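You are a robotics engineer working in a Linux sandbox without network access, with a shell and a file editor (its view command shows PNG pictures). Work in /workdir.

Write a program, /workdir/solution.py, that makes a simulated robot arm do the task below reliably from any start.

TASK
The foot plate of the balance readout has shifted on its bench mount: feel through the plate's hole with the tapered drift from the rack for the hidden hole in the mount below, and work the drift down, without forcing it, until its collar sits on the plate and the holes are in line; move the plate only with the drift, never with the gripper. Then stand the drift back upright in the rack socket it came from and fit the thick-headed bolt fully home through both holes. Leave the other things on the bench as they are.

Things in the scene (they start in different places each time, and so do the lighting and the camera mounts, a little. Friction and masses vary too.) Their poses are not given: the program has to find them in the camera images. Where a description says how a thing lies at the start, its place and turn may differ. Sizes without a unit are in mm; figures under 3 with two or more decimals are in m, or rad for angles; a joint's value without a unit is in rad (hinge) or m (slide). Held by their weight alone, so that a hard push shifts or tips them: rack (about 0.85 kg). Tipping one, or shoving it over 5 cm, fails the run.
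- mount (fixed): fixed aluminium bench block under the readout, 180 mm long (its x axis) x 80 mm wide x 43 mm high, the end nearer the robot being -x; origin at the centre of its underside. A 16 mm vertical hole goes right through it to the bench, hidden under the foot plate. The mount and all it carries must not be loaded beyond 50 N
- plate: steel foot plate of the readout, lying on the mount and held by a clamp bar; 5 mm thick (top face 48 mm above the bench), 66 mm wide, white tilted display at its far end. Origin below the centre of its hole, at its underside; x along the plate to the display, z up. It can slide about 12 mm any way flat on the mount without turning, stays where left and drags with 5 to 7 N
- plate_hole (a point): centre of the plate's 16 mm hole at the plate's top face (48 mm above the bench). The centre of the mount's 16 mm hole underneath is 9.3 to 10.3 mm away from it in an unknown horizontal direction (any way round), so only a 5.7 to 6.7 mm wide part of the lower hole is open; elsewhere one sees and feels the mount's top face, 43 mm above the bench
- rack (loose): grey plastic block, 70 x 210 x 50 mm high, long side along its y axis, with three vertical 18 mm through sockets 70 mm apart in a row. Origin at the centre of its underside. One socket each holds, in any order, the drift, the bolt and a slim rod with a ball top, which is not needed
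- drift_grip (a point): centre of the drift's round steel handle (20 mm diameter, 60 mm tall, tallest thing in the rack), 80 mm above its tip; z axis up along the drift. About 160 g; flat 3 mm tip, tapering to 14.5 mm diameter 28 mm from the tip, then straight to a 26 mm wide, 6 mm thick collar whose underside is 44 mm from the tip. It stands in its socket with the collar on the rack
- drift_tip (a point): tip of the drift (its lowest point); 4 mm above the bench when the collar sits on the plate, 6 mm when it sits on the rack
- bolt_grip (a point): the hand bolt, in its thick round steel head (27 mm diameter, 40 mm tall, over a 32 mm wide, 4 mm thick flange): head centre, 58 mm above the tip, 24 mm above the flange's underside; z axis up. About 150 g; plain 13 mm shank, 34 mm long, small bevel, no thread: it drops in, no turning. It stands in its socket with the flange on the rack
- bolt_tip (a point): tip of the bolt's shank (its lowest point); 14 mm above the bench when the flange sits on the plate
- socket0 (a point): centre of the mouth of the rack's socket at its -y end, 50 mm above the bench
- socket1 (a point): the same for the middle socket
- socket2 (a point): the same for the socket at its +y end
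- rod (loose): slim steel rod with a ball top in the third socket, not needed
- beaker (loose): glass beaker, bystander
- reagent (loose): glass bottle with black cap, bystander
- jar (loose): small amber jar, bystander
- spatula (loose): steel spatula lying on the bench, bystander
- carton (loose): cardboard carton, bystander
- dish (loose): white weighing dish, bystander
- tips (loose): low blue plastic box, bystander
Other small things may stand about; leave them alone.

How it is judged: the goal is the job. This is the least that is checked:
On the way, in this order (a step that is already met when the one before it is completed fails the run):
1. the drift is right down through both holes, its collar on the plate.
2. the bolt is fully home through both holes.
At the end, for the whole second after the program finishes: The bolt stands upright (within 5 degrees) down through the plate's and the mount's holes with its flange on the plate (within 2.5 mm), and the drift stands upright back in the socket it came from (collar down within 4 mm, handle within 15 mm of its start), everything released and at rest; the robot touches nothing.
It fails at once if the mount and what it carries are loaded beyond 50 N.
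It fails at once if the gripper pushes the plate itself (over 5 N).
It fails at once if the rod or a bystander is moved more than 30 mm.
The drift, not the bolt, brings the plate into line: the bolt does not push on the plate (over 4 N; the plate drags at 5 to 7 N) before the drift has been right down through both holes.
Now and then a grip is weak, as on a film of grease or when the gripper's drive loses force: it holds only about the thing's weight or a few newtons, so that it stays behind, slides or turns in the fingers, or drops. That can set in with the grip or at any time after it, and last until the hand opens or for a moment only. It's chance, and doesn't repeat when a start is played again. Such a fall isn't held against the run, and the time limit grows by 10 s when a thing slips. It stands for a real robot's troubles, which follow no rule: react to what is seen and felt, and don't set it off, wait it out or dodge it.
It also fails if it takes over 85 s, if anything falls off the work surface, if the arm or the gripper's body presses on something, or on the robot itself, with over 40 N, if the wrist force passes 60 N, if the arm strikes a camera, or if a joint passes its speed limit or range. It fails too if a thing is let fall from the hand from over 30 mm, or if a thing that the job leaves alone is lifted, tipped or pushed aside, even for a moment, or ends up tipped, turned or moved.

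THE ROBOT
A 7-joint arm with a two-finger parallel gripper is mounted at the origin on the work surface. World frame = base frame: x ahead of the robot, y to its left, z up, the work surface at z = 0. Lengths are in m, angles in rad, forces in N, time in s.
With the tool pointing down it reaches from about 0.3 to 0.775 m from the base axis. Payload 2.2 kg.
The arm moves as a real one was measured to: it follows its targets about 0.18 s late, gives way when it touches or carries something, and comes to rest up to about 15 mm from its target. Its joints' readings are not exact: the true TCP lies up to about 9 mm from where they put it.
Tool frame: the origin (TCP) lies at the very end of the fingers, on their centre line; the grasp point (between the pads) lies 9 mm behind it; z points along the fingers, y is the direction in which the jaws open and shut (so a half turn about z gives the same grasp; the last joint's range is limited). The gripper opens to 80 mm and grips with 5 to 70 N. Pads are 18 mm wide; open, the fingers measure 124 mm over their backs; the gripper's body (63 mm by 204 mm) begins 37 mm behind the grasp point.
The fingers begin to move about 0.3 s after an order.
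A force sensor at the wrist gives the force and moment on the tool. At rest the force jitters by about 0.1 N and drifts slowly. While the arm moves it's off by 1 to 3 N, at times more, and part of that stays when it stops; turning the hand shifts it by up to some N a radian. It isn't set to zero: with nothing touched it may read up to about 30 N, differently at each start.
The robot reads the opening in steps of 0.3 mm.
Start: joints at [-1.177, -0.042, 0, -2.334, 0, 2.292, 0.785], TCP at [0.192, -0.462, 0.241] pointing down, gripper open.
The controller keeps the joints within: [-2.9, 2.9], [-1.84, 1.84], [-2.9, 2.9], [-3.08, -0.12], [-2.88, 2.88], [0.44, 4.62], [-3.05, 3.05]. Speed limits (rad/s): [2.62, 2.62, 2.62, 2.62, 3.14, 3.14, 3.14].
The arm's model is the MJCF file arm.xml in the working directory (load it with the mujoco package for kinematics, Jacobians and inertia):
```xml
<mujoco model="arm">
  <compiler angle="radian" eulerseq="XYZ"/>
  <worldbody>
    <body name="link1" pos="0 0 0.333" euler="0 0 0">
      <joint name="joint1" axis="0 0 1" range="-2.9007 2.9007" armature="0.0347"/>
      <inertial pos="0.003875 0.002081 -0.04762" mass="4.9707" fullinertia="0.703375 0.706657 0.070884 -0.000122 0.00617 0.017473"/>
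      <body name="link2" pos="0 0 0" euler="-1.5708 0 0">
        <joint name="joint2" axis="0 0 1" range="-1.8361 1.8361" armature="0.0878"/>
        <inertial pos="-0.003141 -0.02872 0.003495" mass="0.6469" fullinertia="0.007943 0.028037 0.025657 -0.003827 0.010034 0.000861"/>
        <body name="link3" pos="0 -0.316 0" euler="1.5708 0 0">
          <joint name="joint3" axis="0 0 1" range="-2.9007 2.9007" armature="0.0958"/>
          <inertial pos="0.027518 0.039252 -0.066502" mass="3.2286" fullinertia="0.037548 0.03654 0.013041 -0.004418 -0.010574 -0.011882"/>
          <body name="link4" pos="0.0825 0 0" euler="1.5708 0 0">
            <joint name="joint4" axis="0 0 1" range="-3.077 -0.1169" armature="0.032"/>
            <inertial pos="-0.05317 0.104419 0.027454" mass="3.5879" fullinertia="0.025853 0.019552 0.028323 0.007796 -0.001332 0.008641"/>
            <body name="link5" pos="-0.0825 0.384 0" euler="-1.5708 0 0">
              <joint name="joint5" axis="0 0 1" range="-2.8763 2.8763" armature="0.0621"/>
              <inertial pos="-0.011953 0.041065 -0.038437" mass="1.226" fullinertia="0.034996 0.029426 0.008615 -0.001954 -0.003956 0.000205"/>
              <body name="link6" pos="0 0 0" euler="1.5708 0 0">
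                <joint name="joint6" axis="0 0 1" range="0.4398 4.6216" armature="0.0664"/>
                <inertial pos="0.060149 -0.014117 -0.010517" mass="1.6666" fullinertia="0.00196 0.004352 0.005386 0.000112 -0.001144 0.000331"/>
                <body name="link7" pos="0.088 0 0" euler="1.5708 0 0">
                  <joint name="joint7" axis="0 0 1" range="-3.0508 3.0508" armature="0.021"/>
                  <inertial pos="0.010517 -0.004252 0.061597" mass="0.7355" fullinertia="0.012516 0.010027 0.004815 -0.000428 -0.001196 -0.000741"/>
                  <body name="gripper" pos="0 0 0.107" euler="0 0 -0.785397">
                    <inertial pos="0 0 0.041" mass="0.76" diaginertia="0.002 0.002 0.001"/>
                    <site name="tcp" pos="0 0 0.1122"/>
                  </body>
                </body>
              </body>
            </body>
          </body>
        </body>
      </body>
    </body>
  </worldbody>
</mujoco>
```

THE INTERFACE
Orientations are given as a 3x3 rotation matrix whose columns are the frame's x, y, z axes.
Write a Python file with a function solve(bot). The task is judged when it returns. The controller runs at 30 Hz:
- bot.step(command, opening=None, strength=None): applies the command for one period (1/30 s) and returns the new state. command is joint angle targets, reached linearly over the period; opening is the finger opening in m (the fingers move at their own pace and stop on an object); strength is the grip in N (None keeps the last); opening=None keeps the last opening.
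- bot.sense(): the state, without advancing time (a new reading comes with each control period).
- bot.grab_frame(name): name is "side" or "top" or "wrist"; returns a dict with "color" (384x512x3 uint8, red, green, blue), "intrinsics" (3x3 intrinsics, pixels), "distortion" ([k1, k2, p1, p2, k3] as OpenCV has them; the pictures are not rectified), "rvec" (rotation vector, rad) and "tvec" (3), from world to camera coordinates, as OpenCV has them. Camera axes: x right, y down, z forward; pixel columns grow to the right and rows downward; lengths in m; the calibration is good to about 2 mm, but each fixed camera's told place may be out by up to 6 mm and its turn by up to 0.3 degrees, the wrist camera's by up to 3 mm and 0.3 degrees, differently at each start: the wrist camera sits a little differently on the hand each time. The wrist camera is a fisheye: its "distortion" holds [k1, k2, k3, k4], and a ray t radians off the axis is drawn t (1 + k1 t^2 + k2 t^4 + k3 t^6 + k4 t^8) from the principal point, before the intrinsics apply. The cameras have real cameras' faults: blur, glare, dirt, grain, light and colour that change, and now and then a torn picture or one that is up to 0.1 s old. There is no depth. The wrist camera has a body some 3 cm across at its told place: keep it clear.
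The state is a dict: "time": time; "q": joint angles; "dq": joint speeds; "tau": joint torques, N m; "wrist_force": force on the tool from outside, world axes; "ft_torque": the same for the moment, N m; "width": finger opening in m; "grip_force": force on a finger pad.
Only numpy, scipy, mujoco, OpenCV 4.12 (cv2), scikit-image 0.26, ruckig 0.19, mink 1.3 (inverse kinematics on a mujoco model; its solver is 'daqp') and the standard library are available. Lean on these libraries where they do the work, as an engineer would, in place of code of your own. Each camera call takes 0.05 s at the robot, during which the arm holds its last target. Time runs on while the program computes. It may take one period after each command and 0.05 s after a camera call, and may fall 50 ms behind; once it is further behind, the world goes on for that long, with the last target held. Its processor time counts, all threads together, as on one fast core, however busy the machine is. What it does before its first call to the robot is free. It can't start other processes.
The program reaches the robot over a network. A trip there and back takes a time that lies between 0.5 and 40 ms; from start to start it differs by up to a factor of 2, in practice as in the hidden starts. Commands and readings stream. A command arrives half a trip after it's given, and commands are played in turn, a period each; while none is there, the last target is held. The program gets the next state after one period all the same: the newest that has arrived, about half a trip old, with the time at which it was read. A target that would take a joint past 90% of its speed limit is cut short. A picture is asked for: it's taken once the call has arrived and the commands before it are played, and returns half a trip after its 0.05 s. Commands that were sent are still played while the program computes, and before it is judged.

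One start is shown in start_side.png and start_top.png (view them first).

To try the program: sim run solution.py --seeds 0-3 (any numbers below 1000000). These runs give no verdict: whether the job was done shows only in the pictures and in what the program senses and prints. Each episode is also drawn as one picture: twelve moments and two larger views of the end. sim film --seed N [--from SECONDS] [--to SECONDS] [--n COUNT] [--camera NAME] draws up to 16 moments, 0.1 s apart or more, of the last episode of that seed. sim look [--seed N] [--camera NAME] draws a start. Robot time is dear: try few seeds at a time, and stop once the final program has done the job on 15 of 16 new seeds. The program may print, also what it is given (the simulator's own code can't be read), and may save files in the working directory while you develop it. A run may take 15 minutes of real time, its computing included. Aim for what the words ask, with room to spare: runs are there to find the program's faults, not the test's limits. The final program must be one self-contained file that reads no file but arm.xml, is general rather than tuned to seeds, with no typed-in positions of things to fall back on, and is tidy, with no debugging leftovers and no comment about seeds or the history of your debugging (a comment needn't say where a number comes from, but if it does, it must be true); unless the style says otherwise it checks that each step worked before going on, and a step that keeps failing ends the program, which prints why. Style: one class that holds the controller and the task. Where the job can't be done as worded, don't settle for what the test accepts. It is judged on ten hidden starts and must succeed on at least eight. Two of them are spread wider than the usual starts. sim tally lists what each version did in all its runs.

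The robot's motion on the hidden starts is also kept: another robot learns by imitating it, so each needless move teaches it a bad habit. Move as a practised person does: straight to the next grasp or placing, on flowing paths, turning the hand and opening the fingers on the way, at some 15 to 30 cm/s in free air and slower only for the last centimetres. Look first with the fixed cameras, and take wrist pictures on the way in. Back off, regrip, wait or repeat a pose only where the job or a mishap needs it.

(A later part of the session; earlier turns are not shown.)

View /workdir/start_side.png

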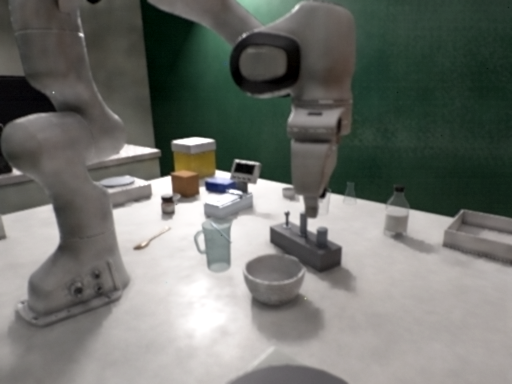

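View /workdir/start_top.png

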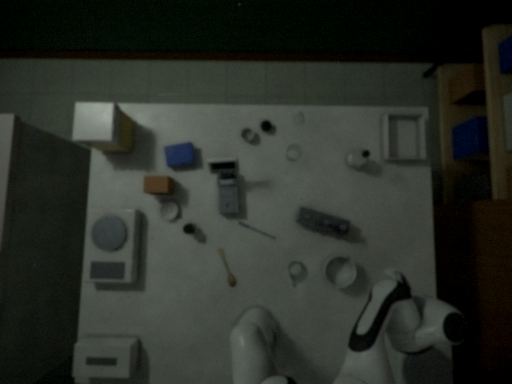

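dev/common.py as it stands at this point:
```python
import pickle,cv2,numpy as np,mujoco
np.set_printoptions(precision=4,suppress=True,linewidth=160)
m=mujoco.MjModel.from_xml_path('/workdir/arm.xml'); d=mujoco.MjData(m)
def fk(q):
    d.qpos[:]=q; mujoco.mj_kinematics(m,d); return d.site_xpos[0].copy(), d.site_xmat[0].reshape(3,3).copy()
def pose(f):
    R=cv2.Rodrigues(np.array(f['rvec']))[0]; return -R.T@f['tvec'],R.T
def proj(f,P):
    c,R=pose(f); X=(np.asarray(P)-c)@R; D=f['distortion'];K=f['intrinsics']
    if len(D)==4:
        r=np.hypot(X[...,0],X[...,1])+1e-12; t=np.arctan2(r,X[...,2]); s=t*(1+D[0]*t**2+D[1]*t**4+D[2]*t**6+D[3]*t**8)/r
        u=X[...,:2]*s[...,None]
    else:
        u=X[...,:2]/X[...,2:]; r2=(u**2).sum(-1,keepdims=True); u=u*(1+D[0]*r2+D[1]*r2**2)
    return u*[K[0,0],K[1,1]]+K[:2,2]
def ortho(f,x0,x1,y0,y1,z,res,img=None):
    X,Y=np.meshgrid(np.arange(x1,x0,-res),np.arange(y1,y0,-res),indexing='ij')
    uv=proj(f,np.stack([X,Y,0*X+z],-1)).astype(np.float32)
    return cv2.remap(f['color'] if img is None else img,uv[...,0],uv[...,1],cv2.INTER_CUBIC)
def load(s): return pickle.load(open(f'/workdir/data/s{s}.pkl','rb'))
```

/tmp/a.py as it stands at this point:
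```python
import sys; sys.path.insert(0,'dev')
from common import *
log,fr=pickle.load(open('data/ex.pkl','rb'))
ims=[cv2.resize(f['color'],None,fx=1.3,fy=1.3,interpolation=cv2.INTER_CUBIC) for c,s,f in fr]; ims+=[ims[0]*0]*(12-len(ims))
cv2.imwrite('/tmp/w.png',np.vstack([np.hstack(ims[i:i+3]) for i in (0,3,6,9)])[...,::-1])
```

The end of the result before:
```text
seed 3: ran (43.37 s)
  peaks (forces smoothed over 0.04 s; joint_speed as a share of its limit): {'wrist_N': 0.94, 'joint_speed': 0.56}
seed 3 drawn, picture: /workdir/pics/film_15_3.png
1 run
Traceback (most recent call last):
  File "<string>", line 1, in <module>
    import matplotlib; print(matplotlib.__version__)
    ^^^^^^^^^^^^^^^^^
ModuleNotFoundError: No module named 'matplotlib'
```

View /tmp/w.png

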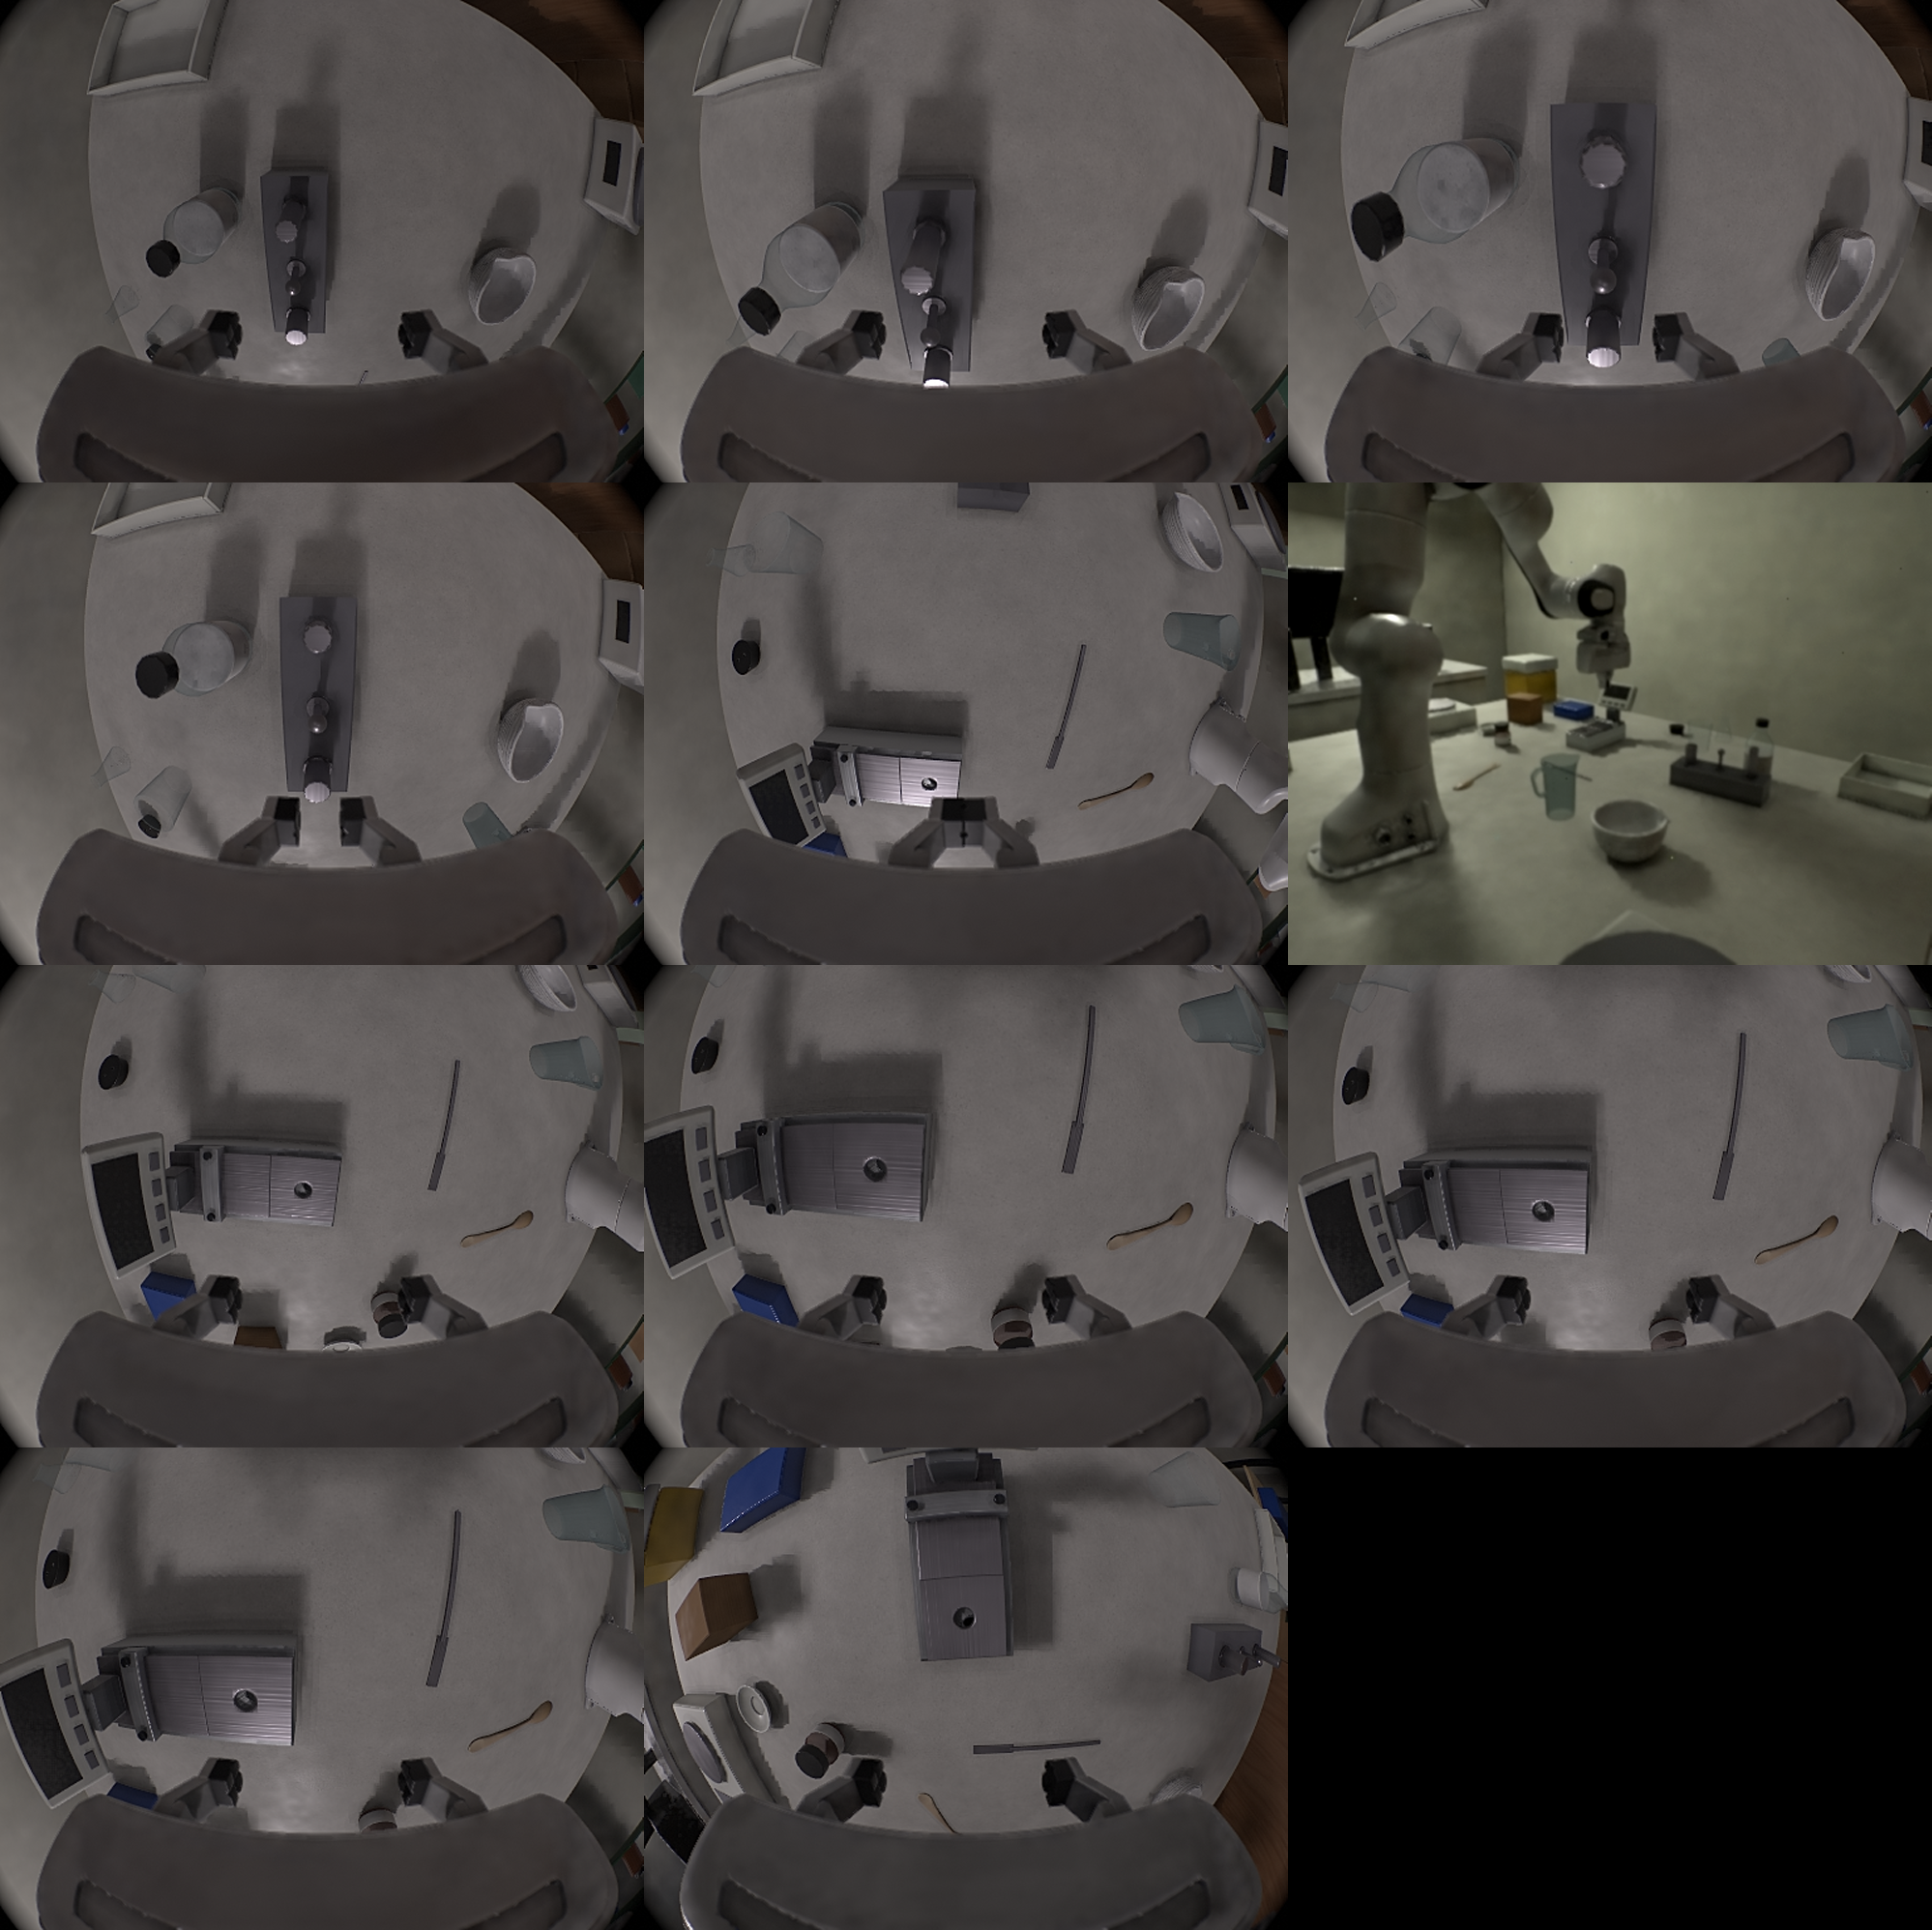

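```bash
cd /workdir; cat >> dev/common.py <<'E'
def plot(series,fn,W=1800,H=220):
    out=[]
    for name,t,Y in series:
        Y=np.asarray(Y).reshape(len(t),-1); im=np.full((H,W,3),255,np.uint8); lo,hi=np.nanmin(Y),np.nanmax(Y)+1e-9
        X=(np.asarray(t)-t[0])/(t[-1]-t[0])*(W-70)+60
        for s in np.arange(np.ceil(t[0]),t[-1]):
            x=int((s-t[0])/(t[-1]-t[0])*(W-70)+60); cv2.line(im,(x,0),(x,H),(225,)*3); cv2.putText(im,'%d'%s,(x,H-2),0,.35,(0,0,0))
        st=10**np.floor(np.log10((hi-lo)/2.5)); st*=(5 if (hi-lo)/st>20 else 2 if (hi-lo)/st>9 else 1)
        for v in np.arange(np.ceil(lo/st)*st,hi,st):
            y=int(H-12-(v-lo)/(hi-lo)*(H-24)); cv2.line(im,(60,y),(W,y),(215,)*3); cv2.putText(im,'%.4g'%round(v,8),(2,y+4),0,.4,(0,0,0))
        for k in range(Y.shape[1]):
            cv2.polylines(im,[(np.c_[X,H-12-(Y[:,k]-lo)/(hi-lo)*(H-24)]*16).astype(np.int32)],False,[(0,0,220),(0,150,0),(220,0,0),(0,0,0),(200,0,200),(200,180,0),(0,160,255)][k],1,cv2.LINE_AA,4)
        cv2.putText(im,name,(70,14),0,.5,(0,0,0)); im[-1]=0; out.append(im)
    cv2.imwrite(fn,np.vstack(out))
def ray(f,uv):
    c,R=pose(f); uv=np.array(uv,float).reshape(1,1,2)
    u=(cv2.fisheye.undistortPoints(uv,f['intrinsics'],f['distortion']) if len(f['distortion'])==4 else cv2.undistortPoints(uv,f['intrinsics'],f['distortion'])).ravel()
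    v=R@np.r_[u,1]; return c,v/np.linalg.norm(v)
def tri(*rays):
    A=sum(np.eye(3)-np.outer(v,v) for c,v in rays); b=sum((np.eye(3)-np.outer(v,v))@c for c,v in rays); return np.linalg.solve(A,b)
E
cat > /tmp/a.py <<'E'
import sys; sys.path.insert(0,'dev')
from common import *
log,fr=pickle.load(open('data/ex.pkl','rb'))
t=np.array([s['time'] for c,s in log]); C=np.array([c for c,s in log]); Q=np.array([s['q'] for c,s in log])
pc=np.array([fk(q)[0] for q in C]); pq=np.array([fk(q)[0] for q in Q]); F=np.array([s['wrist_force'] for c,s in log])
k=(t>17.5)&(t<39.5)
plot([('err mm',t,np.clip((pq-pc)*1e3,-15,15)),('qerr mrad',t,np.clip((Q-C)*1e3,-20,20)),('F',t,F-F[0]),('slow',t[k],np.c_[pq-pc[k][0],pc-pc[k][0]][k]*1e3),('slow qerr',t[k],(Q-C)[k]*1e3),('w',t,[s['width'] for c,s in log])],'/tmp/p.png',H=280)
ims=[ortho(fr[i][2],.50,.76,.02,.17,.048,.0004) for i in (4,6,7,8,9,10)]
cv2.imwrite('/tmp/w.png',np.clip(np.hstack(ims)[...,::-1]*1.7,0,255))
s=1998/1932/1.3
def r(i,x,y): return ray(fr[i][2],((x*1998/1932-665.6*(i%3))/1.3,(y*1998/1932-499*(i//3))/1.3))
print('cap',tri(r(0,162,258),r(1,757,312),r(2,1370,228),r(3,155,676)))
print('disp TL',tri(r(4,739,768),r(6,83,1148),r(8,1298,1182)))
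print('disp BL',tri(r(4,803,745),r(6,162,1134),r(7,714,1107),r(8,1377,1153)))
print('hole',tri(r(4,929,784),r(6,303,1189),r(7,875,1168),r(8,1543,1210),r(9,245,1700),r(10,964,1617)))
print('screw',tri(r(6,207,1155),r(7,763,1131),r(9,126,1662),r(10,1000,1499)))
print('drift top',tri(r(0,287,231),r(1,917,280),r(2,1602,165),r(3,317,638)))
print('ball',tri(r(0,295,285),r(1,932,333),r(2,1602,280),r(3,317,722)))
print('bolt',tri(r(0,296,337),r(2,1603,356),r(3,316,792)))
E
python /tmp/a.py
```

View /tmp/w.png

View /tmp/p.png

```text
cap [ 0.668  -0.3752  0.1503]
disp TL [0.7417 0.0467 0.159 ]
disp BL [0.7004 0.0463 0.0926]
hole [0.5653 0.0969 0.0526]
screw [0.6603 0.069  0.0693]
drift top [ 0.5644 -0.4036  0.1206]
ball [ 0.5548 -0.3319  0.0887]
bolt [ 0.5467 -0.2642  0.0957]
[ WARN:0@0.280] global loadsave.cpp:1063 imwrite_ Unsupported depth image for selected encoder is fallbacked to CV_8U.
```

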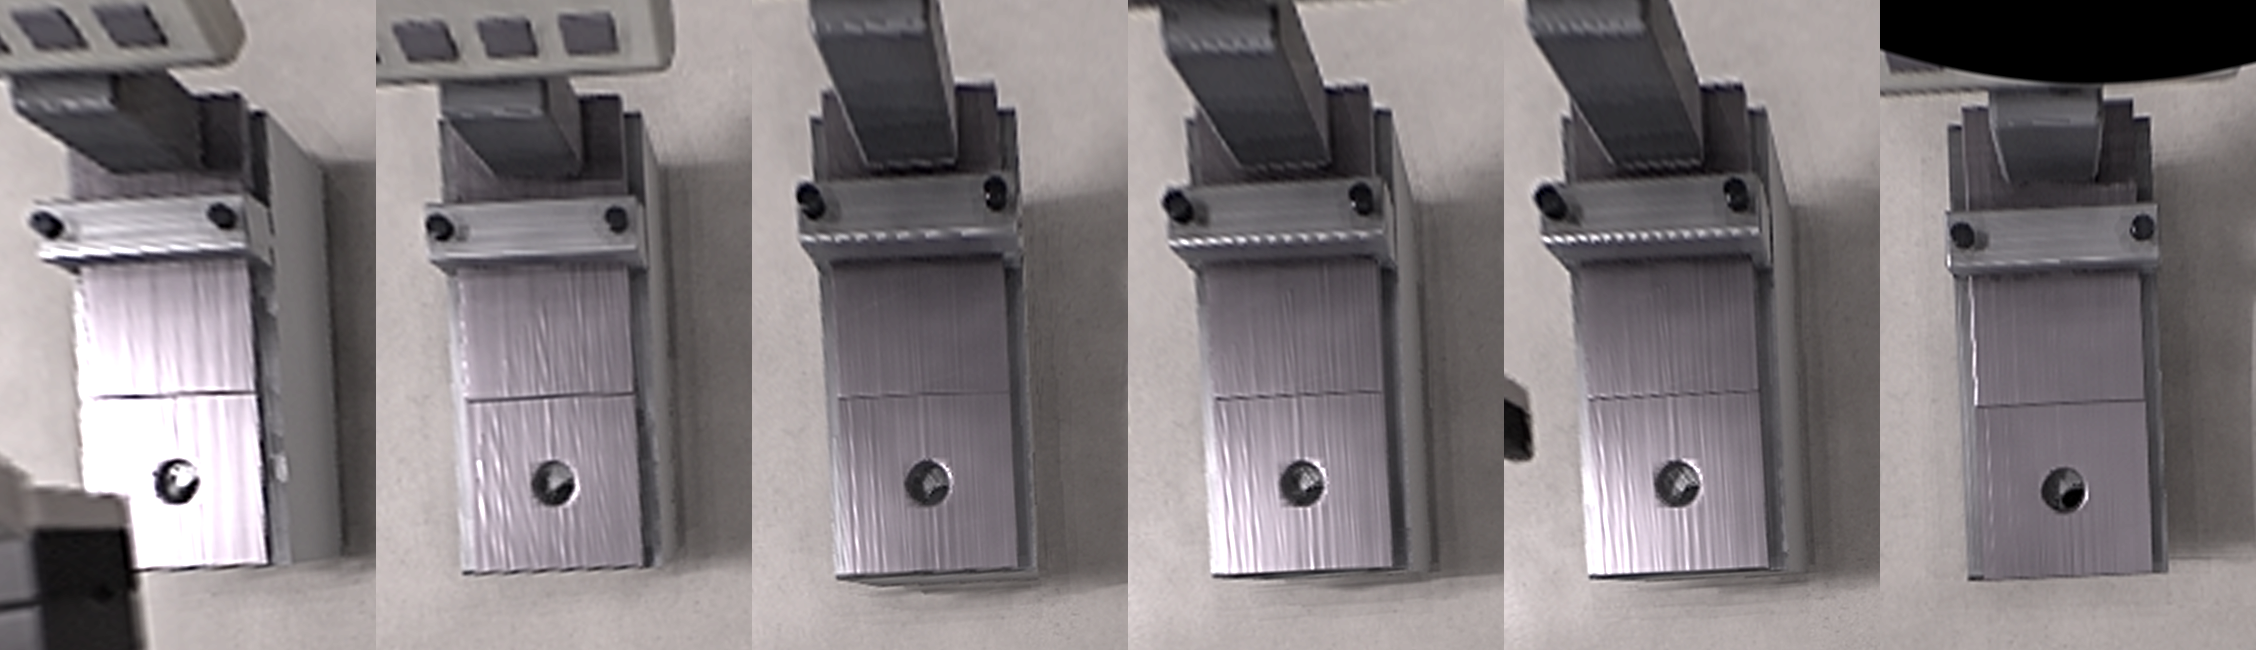

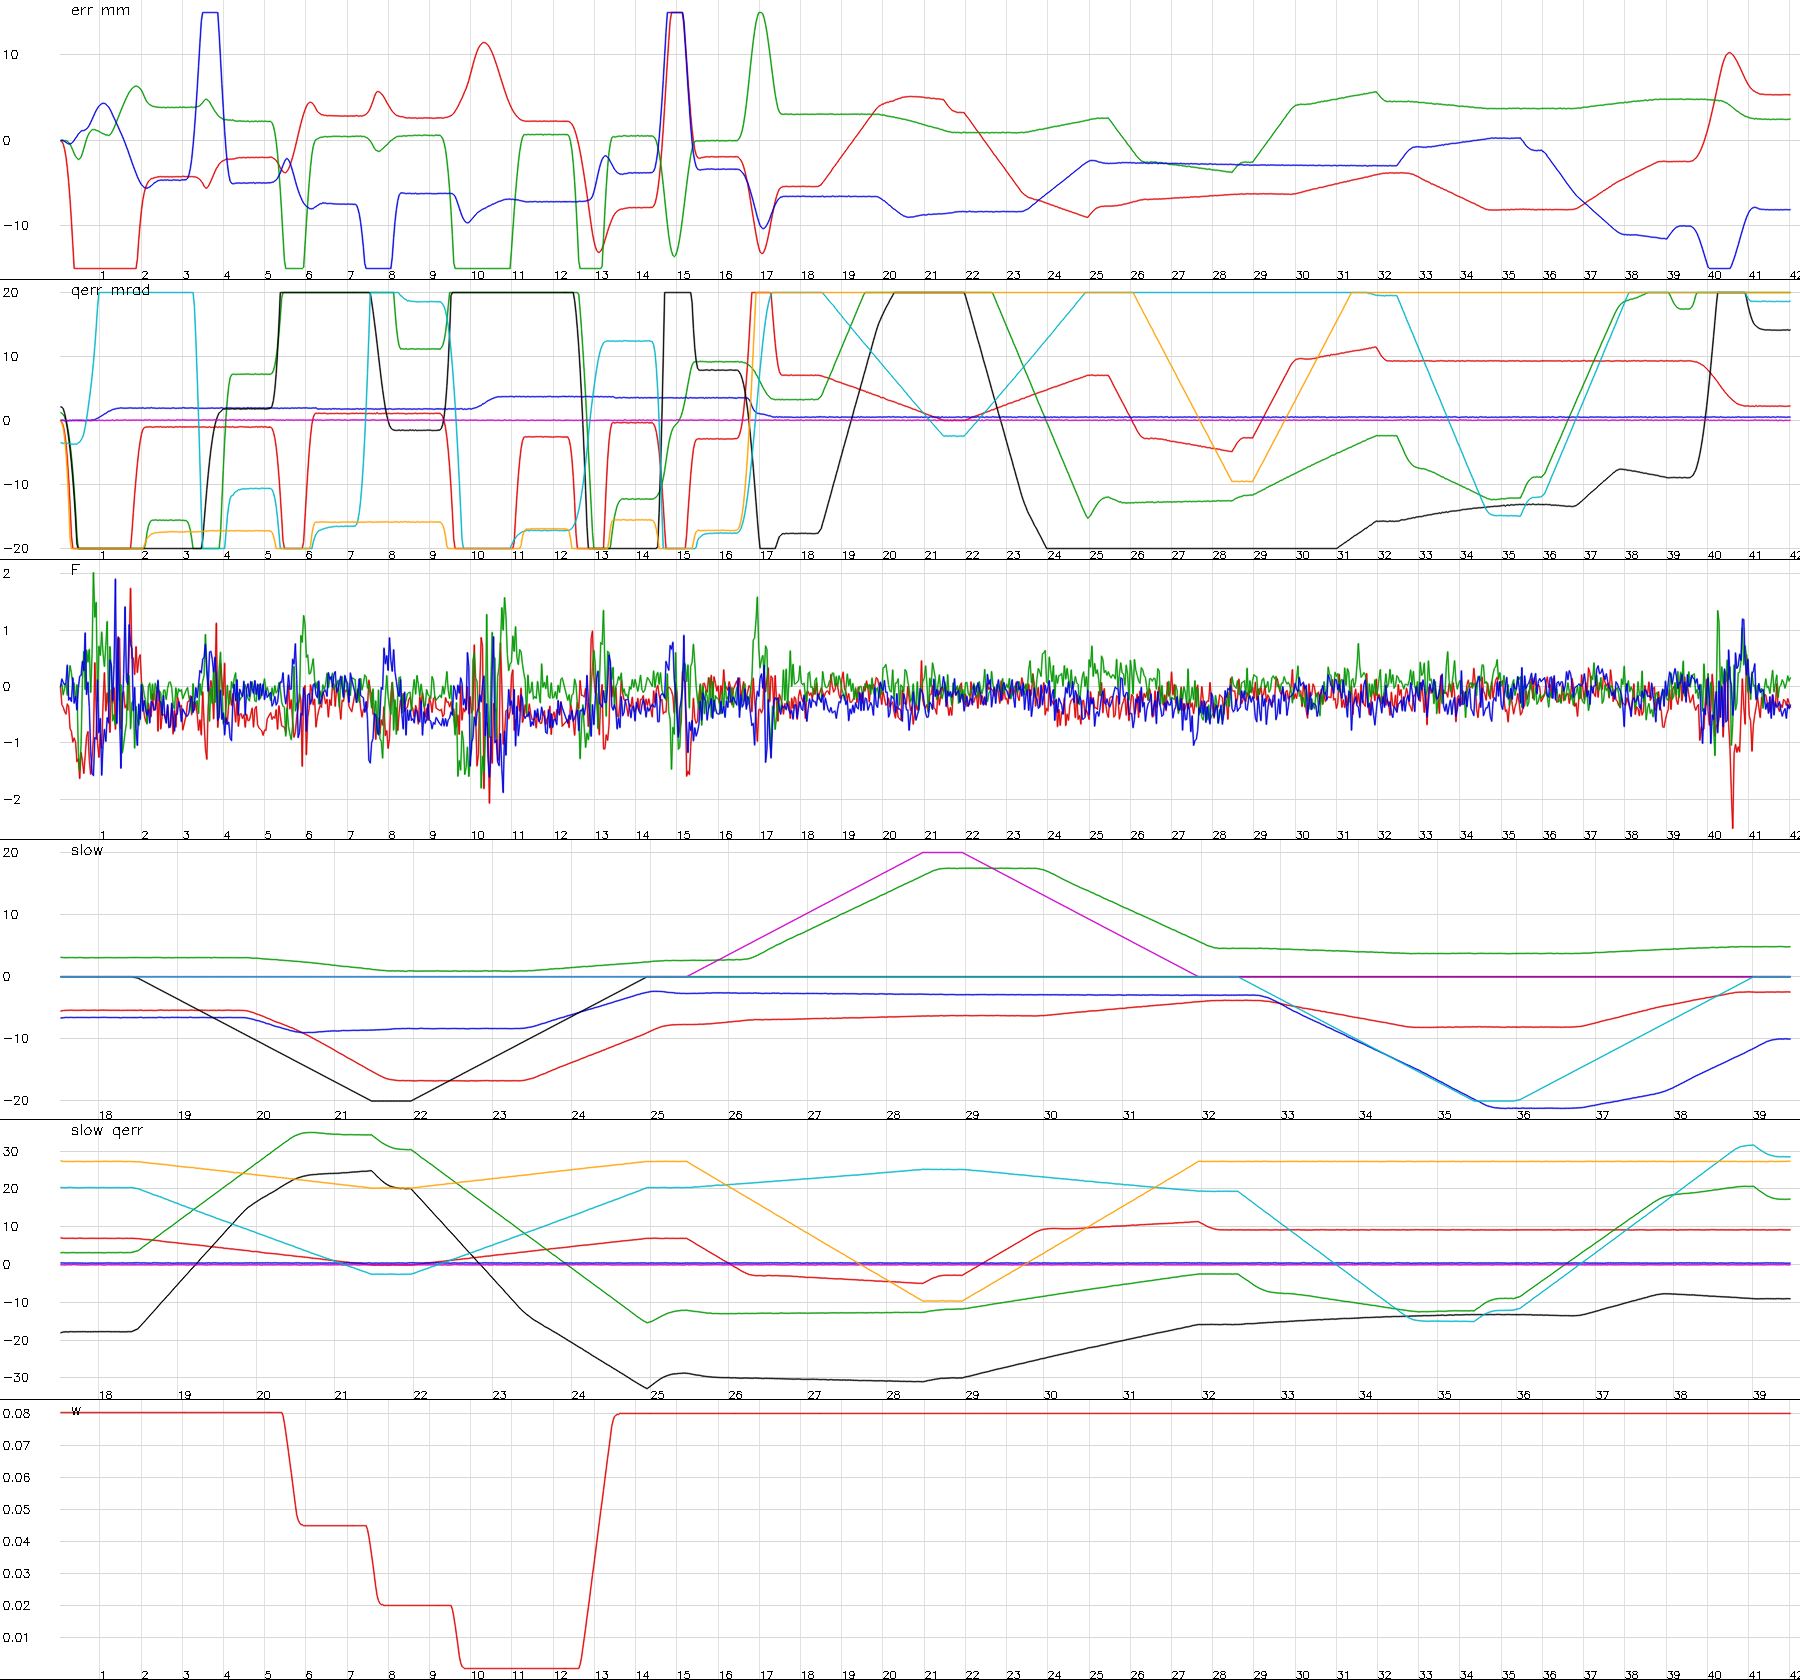

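```bash
cd /workdir; cat > /tmp/a.py <<'E'
import sys; sys.path.insert(0,'dev')
from common import *
log,fr=pickle.load(open('data/ex.pkl','rb'))
t=np.array([s['time'] for c,s in log]); C=np.array([c for c,s in log]); Q=np.array([s['q'] for c,s in log]); V=np.array([s['dq'] for c,s in log]); T=np.array([s['tau'] for c,s in log])
print(t[:8],np.diff(t)[85:95], Q[-20:].std(0),V[-20:].std(0),T[-20:].std(0))
G=[];Js=[];Ms=[]
for q,v in zip(Q,V):
    d.qpos[:]=q;d.qvel[:]=v;mujoco.mj_forward(m,d);G.append(d.qfrc_bias.copy());J=np.zeros((6,7));mujoco.mj_jac(m,d,J[:3],J[3:],d.xpos[8],8);Js.append(J)
    M=np.zeros((7,7));mujoco.mj_fullM(m,d,M) if mujoco.mj_versionString()>'3.9' or mujoco.mj_versionString().startswith('3.1') and len(mujoco.mj_versionString())>5 else mujoco.mj_fullM(m,M,d.qM);Ms.append(M)
G=np.array(G);Js=np.array(Js);print(mujoco.mj_versionString())
Kq=np.array([40,30,50,25,35,25,10.]);Kd=np.array([4,6,5,5,3,2,1.]);Kx=np.array([750]*3+[15]*3);Kxd=np.array([37]*3+[2]*3)
Cd=np.vstack([C[:1],C[:-1]])
P=np.array([(J.T*Kx@J+np.diag(Kq))@e-(J.T*Kxd@J+np.diag(Kd))@v for J,e,v in zip(Js,Cd-Q,V)])
plot([('j%d tau-g, PD, v'%(i+1),t,np.clip(np.c_[(T-G)[:,i],P[:,i],np.clip(V[:,i]*20,-.5,.5)],-4,4)) for i in range(7)],'/tmp/p.png',H=250)
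E
python /tmp/a.py
```

View /tmp/p.png

```text
[0.0333 0.0667 0.1    0.1333 0.1667 0.2    0.2333 0.2667] [0.0333 0.0333 0.0334 0.0333 0.0833 0.0334 0.0333 0.0333 0.0334 0.0333] [0.     0.     0.     0.     0.     0.     0.0003] [0.001  0.0009 0.0009 0.0012 0.001  0.0009 0.0031] [0.0112 0.0124 0.0162 0.011  0.0107 0.0111 0.0116]
3.10.0
```

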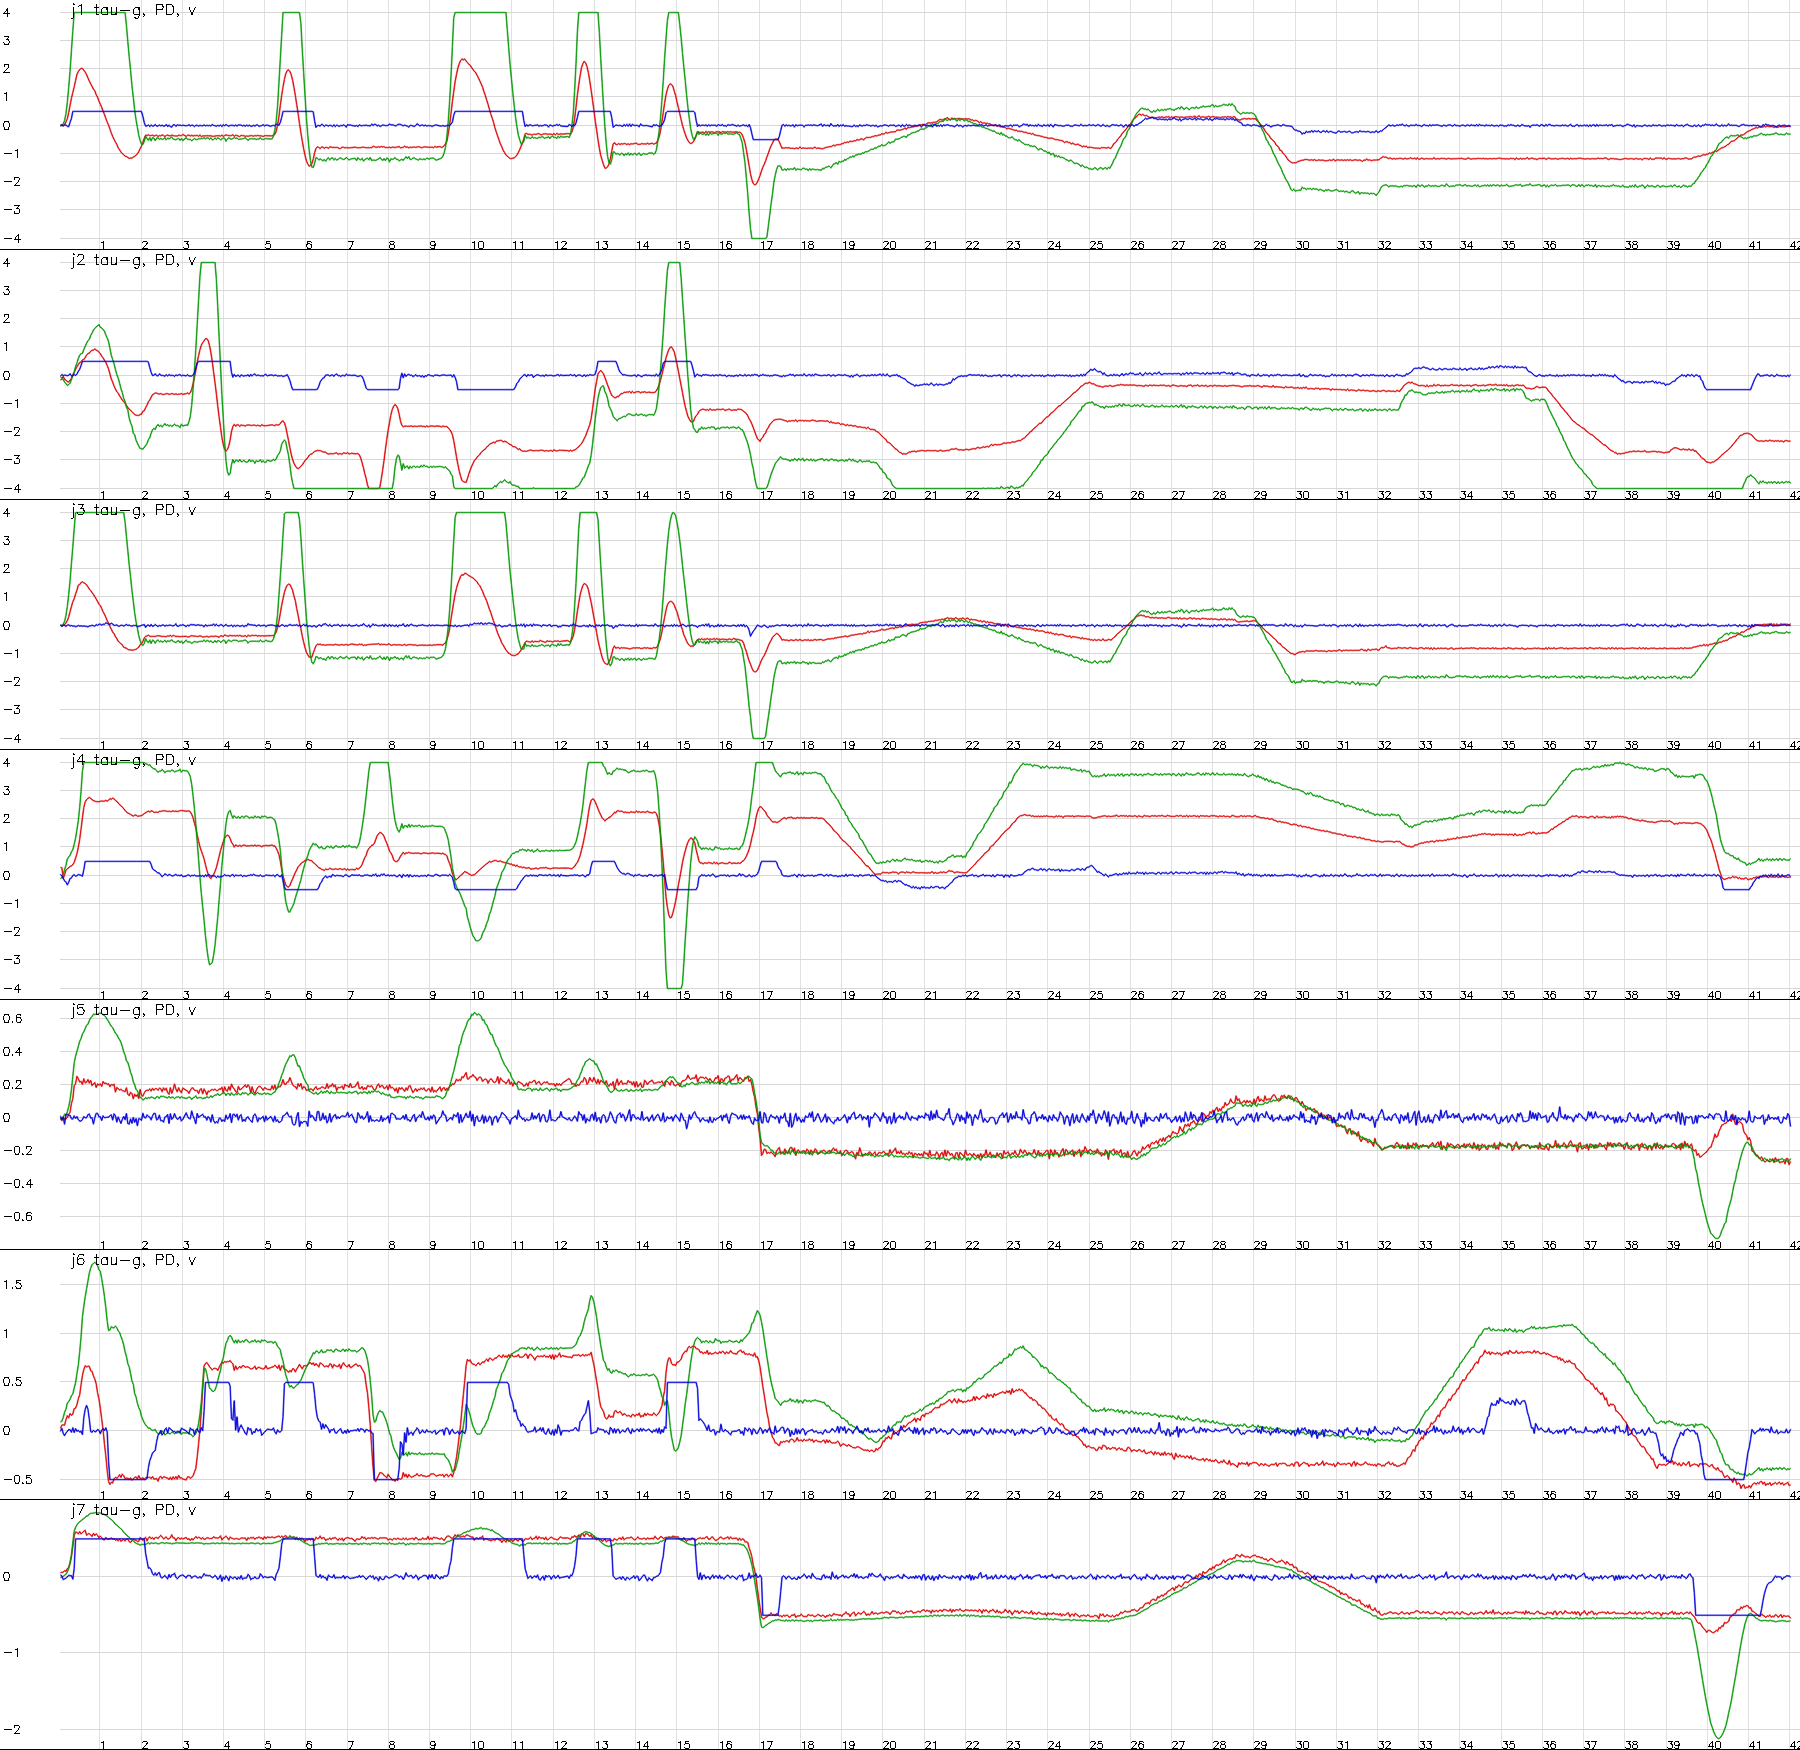

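```bash
cd /workdir; cat > /tmp/b.py <<'E'
exec(open('/tmp/a.py').read().split('Kq=')[0])
from scipy.optimize import least_squares
Rz=np.array([fk(q)[1][:,2] for q in Q])
def model(x):
    Kq=x[:7];Kd=x[7:14];Kx=np.repeat(x[14:16],3);Kxd=np.repeat(x[16:18],3);dl=x[18];off=x[19]
    J=Js.copy(); J[:,:3]+=np.cross(Js[:,3:].transpose(0,2,1),(Rz*off)[:,None]).transpose(0,2,1)
    n=np.arange(len(t)); E=np.array([np.interp(n-dl,n,C[:,i]) for i in range(7)]).T-Q
    f=np.einsum('nij,nj->ni',J,E)*Kx-np.einsum('nij,nj->ni',J,V)*Kxd
    return np.einsum('nij,ni->nj',J,f)+Kq*E-Kd*V+x[20:27]
x0=np.r_[40,30,50,25,35,25,10,4,6,5,5,3,2,1,400,15,37,2,1,0,np.zeros(7)]
r=least_squares(lambda x:np.r_[(model(x)-(T-G)).ravel(),(x-x0)[:14]*.02],x0,x_scale=np.abs(x0)+.1,loss='soft_l1',f_scale=.05)
print(r.x); P=model(r.x); print((P-T+G).std(0))
plot([('j%d tau-g, PD, v'%(i+1),t,np.clip(np.c_[(T-G)[:,i],P[:,i],np.clip(V[:,i]*20,-.5,.5)],-4,4)) for i in range(7)],'/tmp/p.png',H=200)
E
python /tmp/b.py
```

```text
[0.0333 0.0667 0.1    0.1333 0.1667 0.2    0.2333 0.2667] [0.0333 0.0333 0.0334 0.0333 0.0833 0.0334 0.0333 0.0333 0.0334 0.0333] [0.     0.     0.     0.     0.     0.     0.0003] [0.001  0.0009 0.0009 0.0012 0.001  0.0009 0.0031] [0.0112 0.0124 0.0162 0.011  0.0107 0.0111 0.0116]
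3.10.0
[ 38.6959  29.8694  51.1541  25.4056  34.7828  24.9911  10.0694   4.5439   6.027  -12.3753   5.4009  -1.123    2.1531   1.0472 396.352   14.8438  35.1902
   1.952    1.893    0.0055  -0.0022   0.0314   0.0511  -0.1017   0.0265  -0.0403   0.0674]
[0.0834 0.0387 0.0868 0.058  0.0158 0.0279 0.0148]
```

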